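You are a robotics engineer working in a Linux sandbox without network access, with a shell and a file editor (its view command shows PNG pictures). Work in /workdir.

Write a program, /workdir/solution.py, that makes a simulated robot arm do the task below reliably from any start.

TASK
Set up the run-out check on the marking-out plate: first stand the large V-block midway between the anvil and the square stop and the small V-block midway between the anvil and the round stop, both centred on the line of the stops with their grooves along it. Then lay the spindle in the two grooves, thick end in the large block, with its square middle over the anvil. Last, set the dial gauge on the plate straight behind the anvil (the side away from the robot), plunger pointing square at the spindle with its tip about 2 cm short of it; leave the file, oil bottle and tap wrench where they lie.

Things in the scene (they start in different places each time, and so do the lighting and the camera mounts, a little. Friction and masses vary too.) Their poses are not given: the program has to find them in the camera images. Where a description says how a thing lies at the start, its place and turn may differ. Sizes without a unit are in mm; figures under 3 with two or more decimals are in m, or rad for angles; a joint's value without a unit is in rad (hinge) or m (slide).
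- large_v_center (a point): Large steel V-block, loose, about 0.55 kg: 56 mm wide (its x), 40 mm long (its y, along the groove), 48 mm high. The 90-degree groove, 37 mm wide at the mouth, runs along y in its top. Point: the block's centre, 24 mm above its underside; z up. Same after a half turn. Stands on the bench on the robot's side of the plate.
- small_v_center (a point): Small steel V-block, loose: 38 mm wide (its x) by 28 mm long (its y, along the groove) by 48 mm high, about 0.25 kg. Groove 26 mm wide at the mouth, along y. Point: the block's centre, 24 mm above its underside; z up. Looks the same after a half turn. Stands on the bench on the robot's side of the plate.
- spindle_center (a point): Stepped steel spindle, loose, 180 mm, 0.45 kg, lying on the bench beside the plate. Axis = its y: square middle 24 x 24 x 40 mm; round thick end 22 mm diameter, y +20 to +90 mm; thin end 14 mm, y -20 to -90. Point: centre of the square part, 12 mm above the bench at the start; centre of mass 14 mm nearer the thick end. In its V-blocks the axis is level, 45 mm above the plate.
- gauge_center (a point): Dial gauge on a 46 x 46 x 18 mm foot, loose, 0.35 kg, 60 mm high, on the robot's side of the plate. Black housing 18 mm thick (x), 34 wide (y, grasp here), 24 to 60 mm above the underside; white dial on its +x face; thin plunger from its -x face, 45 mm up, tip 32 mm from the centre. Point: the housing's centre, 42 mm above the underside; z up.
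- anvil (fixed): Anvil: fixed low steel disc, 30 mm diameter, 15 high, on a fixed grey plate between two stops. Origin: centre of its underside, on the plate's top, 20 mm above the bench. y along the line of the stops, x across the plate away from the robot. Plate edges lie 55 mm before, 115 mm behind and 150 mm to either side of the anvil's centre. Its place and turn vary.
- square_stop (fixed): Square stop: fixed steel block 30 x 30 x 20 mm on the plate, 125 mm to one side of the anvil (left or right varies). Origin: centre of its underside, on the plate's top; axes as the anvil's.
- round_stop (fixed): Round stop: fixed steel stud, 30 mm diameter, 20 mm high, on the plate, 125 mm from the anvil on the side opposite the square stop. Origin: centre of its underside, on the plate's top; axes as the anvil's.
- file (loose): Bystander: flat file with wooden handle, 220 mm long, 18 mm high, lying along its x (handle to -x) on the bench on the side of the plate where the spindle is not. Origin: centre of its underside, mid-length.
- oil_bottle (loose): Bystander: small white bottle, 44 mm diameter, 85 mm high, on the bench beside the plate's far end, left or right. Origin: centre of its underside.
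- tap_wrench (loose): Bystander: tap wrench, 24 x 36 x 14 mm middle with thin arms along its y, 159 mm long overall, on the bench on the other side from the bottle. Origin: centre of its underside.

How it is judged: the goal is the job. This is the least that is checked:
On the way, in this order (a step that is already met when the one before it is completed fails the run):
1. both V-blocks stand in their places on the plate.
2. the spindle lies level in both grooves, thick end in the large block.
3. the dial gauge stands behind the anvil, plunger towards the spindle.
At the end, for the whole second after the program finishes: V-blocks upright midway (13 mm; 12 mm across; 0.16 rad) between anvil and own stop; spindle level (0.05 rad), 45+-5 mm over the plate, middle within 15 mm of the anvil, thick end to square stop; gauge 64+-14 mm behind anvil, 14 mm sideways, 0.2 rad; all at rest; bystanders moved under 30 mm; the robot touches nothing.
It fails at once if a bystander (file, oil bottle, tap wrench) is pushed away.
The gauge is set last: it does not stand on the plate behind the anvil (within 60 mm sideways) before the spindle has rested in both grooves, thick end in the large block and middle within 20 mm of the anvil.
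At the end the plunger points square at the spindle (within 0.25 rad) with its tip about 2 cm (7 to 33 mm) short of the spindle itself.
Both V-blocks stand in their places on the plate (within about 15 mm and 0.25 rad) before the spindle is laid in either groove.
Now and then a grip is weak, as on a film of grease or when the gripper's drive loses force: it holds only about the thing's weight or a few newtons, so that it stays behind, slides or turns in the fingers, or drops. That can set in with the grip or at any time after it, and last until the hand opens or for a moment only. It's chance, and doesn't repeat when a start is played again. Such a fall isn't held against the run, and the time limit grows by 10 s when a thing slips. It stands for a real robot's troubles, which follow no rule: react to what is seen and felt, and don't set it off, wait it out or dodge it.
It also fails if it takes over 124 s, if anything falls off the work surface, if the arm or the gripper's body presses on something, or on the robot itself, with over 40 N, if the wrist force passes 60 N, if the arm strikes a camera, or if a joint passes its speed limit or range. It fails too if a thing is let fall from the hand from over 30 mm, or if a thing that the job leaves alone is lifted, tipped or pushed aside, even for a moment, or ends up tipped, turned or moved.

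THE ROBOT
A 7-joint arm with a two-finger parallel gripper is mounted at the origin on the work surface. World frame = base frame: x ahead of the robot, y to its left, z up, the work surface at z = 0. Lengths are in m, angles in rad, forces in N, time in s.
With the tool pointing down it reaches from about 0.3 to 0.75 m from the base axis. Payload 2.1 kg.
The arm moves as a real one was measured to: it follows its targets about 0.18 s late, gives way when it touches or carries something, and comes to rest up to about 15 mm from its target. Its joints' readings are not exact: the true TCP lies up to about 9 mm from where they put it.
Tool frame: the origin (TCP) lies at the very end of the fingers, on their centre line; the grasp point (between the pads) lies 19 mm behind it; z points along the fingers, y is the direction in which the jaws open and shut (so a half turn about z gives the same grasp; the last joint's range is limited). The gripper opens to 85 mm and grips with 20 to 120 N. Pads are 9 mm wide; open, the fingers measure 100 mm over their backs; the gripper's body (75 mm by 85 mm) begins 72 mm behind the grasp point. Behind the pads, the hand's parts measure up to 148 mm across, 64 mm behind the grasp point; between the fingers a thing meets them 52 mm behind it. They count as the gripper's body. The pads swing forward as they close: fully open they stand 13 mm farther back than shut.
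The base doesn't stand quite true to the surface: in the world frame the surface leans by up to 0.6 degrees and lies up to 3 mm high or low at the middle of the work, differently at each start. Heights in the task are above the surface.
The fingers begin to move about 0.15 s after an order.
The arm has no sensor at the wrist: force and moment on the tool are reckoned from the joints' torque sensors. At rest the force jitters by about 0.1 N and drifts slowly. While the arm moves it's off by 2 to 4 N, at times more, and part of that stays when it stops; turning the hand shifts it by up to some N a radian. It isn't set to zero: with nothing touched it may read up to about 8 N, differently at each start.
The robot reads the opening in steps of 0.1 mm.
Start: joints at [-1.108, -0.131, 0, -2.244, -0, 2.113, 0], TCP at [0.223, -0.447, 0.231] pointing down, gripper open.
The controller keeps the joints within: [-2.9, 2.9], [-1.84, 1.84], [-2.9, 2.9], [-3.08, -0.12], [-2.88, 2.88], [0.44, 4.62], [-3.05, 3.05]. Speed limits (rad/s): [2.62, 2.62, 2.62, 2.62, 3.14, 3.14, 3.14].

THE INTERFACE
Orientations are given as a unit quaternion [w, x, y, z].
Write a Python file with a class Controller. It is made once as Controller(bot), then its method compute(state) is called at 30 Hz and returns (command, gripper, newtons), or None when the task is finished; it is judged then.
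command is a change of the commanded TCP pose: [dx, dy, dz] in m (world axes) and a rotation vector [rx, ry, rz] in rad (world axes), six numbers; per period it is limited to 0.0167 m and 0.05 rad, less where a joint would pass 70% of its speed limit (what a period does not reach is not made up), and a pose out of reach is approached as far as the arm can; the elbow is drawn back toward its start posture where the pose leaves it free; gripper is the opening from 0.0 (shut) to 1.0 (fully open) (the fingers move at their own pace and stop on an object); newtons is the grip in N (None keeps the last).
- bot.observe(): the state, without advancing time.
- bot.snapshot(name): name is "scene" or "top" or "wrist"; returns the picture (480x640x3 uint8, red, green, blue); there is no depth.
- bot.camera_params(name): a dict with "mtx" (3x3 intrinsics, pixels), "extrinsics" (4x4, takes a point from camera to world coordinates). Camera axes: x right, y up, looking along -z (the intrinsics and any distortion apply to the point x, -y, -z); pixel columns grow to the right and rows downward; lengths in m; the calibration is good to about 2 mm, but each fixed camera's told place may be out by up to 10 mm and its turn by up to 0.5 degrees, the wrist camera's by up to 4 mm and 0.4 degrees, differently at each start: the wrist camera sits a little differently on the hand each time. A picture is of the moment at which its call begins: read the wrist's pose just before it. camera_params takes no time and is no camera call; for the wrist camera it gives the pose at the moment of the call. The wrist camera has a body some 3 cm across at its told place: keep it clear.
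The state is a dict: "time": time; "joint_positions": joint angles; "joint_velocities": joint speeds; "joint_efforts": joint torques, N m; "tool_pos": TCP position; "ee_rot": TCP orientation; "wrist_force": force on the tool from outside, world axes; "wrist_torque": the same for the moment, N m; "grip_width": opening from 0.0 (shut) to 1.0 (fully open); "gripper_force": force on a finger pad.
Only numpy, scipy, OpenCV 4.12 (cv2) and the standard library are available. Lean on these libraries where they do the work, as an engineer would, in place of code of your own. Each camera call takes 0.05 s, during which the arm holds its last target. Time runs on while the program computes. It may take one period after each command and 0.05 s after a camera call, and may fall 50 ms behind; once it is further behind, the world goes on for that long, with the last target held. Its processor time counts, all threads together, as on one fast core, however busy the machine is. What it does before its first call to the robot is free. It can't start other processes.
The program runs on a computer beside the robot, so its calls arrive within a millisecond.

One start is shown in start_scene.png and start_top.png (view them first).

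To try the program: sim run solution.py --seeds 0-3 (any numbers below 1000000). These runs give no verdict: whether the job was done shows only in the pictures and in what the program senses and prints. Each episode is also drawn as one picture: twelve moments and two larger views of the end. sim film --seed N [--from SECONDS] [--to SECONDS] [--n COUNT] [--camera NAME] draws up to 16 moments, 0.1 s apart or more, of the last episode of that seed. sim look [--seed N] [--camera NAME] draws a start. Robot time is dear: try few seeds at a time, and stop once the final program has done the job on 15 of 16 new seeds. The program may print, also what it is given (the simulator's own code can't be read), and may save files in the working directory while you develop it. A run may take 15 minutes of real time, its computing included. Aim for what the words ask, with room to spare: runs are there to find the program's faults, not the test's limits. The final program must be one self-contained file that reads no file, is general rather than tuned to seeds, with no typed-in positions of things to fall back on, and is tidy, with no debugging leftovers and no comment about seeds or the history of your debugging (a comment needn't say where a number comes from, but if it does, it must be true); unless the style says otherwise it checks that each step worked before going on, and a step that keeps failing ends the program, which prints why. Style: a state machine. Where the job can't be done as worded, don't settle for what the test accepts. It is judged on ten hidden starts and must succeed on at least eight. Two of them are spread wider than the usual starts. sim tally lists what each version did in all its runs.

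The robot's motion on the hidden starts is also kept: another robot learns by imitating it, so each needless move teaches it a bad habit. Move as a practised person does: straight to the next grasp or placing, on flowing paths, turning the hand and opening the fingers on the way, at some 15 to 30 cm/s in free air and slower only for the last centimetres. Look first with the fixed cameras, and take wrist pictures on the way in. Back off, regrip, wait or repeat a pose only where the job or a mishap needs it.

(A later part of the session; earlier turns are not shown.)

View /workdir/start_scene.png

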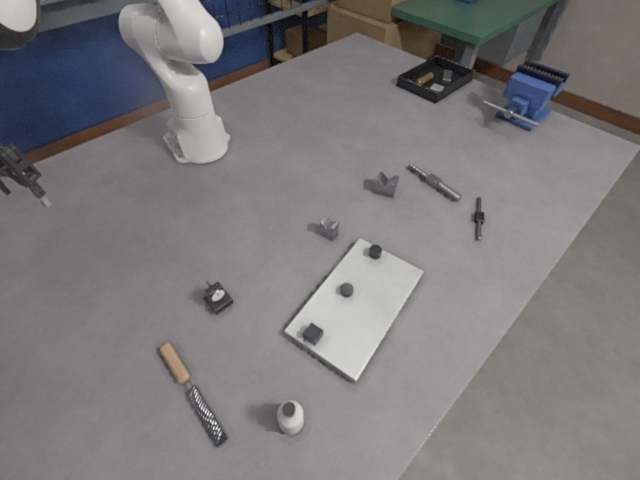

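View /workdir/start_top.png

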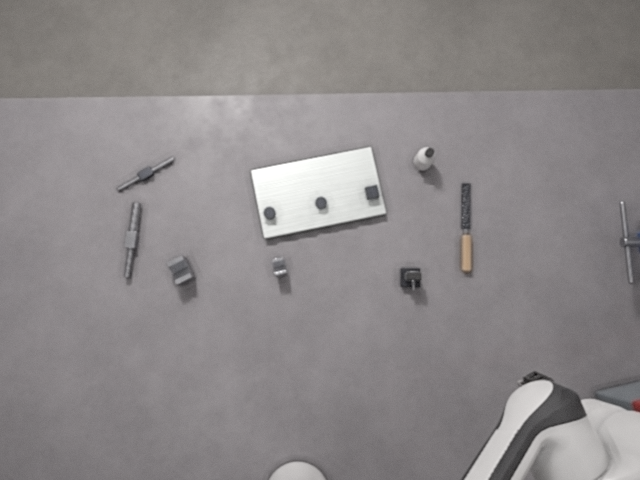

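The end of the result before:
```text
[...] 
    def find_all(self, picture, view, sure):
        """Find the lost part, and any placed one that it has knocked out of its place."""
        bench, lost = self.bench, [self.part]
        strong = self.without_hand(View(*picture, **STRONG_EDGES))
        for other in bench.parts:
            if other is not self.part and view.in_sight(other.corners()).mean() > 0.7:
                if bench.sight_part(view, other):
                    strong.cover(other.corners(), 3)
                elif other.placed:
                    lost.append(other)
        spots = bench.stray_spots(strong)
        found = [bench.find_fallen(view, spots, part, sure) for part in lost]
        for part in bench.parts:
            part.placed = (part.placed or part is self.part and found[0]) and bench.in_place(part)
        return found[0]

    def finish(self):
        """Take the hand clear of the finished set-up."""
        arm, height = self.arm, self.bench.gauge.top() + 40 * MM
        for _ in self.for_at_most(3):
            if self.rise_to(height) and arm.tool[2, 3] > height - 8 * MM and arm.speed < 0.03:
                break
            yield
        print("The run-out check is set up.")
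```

```bash
cd /workdir; ls; ls pics | tail -20; cat show.py ed.py; sim tally | tail -30
```

View /workdir/pics/film_48_8.png

```text
armsim.py
data
dev.py
dev_tail.py
drop.py
ed.py
fly.py
go.sh
grab.py
ident.py
ident2.py
log.txt
m.png
m0.png
m1.png
m2.png
p1_vision.py
p2_survey.py
p3_arm.py
p4_task.py
pack.py
pics
show.py
start_scene.png
start_top.png
sweep.py
t10.py
t2.py
t3.py
t4.py
t5.py
t5b.py
t6.py
t7.py
t8.py
t9.py
t_survey.py
v.png
film_36_0.png
film_36_1.png
film_40_1.png
film_40_2.png
film_40_3.png
film_40_4.png
film_44_5.png
film_44_6.png
film_44_7.png
film_44_8.png
film_48_5.png
film_48_6.png
film_48_7.png
film_48_8.png
look_1.png
look_2.png
look_3.png
look_4.png
part_0_7.png
part_1_7.png
import pickle,sys
exec(open('p1_vision.py').read()+open('p2_survey.py').read()+open('p3_arm.py').read())
np.set_printoptions(precision=1,suppress=True,linewidth=200)
log,pics,notes=pickle.load(open(f'data/run{sys.argv[1]}.pkl','rb'))
mode=sys.argv[2]; t0=float(sys.argv[3]) if len(sys.argv)>3 else 0; t1=float(sys.argv[4]) if len(sys.argv)>4 else 999
SH=dict(L=LARGE_BLOCK,S=SMALL_BLOCK,P=SPINDLE,G=GAUGE,p1=PLATES[1],p2=PLATES[-1])
if 'n' in mode:
  for t,k,i,nm,w,sc,tool,an,lead in notes:
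    if t0<=t<=t1:
        r=inv(tool)@w if k=='load' else w
        print('%.2f'%t,k,i,nm,' '.join('%.2f'%x for x in sc),r[:3,3]*1e3,'yaw %.3f up %.2f'%(yaw_of(w),np.arccos(min(1,w[2,2]))),'tool',tool[:3,3]*1e3,'%.2f'%lead if nm=='P' else '')
if 'l' in mode:
  for a,b in list(zip(log,log[1:]))[::int(sys.argv[5]) if len(sys.argv)>5 else 1]:
    st=b['st']
    if t0<=st['time']<=t1: print('%.2f'%st['time'],b['state'],st['tool_pos']*1e3,'lead',b['lead'][:3]*1e3,'trim',b['trim'][:3]*1e3,'F',st['wrist_force'],'push %.1f w %.1f g %.0f cpu %.0f'%(b['push'],st['grip_width']*85,st['gripper_force'],b['cpu']*1e3))
if 'p' in mode:
  o=[]
  idx=[i for i,p in enumerate(pics) if t0<=p[3]['time']<=t1]
  if len(idx)>20: idx=[idx[int(k)] for k in np.linspace(0,len(idx)-1,20)]
  for i in idx:
    n,im,p,st=pics[i];v=View(im,p);im=cv2.convertScaleAbs(im[...,::-1],alpha=1.3)
    if n=='wrist':
        tool=pose(st['tool_pos'],Rotation.from_quat(st['ee_rot'],scalar_first=True).as_rotvec())
        for h in sum(hand_outline(st['grip_width']*.085),[]): v.cover(apply(tool,h),2)
        im[...,0][v.free==0]+=50
    for t,k,j,nm,w,sc,*_ in notes:
        if j==i:
            for q in v.samples(SH[nm],w)[1]: cv2.circle(im,tuple((q+.5).astype(int).tolist()),1,(0,255,0) if k=='plate' else (0,0,255),-1)
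    cv2.putText(im,'%d t=%.1f'%(i,st['time']),(5,25),0,.9,(0,255,255),2);o.append(im)
  nc=4 if len(o)>6 else 3
  while len(o)%nc:o.append(o[0]*0)
  m=np.vstack([np.hstack(o[i:i+nc]) for i in range(0,len(o),nc)]);k=min(1,2000/m.shape[1]);cv2.imwrite('m.png',cv2.resize(m,None,fx=k,fy=k,interpolation=cv2.INTER_AREA))
if 'v' in mode:
  T=np.array([l['st']['time'] for l in log]);P=np.array([l['st']['tool_pos'] for l in log]);V=norm(np.diff(P,axis=0),axis=1)/np.diff(T)
  im=np.full((800,1900,3),255,np.uint8);X=(T/T[-1]*1890).astype(int)
  def pl(y,c): cv2.polylines(im,[np.c_[X[:len(y)],y].astype(np.int32)],False,c,1,cv2.LINE_AA)
  for y in range(0,401,100): cv2.line(im,(0,y),(1900,y),(200,200,200))
  pl(400-V*1000,(255,0,0));pl(400-P[:,2]*1000,(0,140,0));pl(700-np.array([l['push'] for l in log])*10,(0,0,255));pl(700-np.array([l['st']['gripper_force'] for l in log])*2,(0,0,0))
  for i in range(1,len(log)):
    if log[i]['state']!=log[i-1]['state']: cv2.line(im,(X[i],0),(X[i],800),(180,180,180));cv2.putText(im,log[i]['state'][:5],(X[i],420+i%3*15),0,.45,(0,0,0))
  cv2.imwrite('v.png',im)
def sub(fn,*pairs):
    s=open(fn).read()
    for a,b in pairs:
        assert a in s,(fn,a); s=s.replace(a,b)
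    open(fn,'w').write(s)
version 1, grab.py: 32 runs, on seeds 0-29; peak wrist force 0 N, highest fall 0 mm, largest shift of a thing to be left alone 0 mm
version 2, fly.py: 1 runs, on seeds 0; peak wrist force 1 N, highest fall 0 mm, largest shift of a thing to be left alone 0 mm
version 3, dev.py: 1 runs, on seeds 0; peak wrist force 13 N, highest fall 0 mm, largest shift of a thing to be left alone 0 mm
version 4, dev.py: 2 runs, on seeds 0-1; peak wrist force 18 N, highest fall 8 mm, largest shift of a thing to be left alone 0 mm
version 5, dev.py: 4 runs, on seeds 1-4; peak wrist force 13 N, highest fall 0 mm, largest shift of a thing to be left alone 0 mm
version 6, dev.py: 4 runs, on seeds 5-8; peak wrist force 47 N, highest fall 50 mm, largest shift of a thing to be left alone 22 mm
version 7, dev.py: 4 runs, on seeds 5-8; peak wrist force 16 N, highest fall 54 mm, largest shift of a thing to be left alone 26 mm
The program as it stands hasn't run.
```

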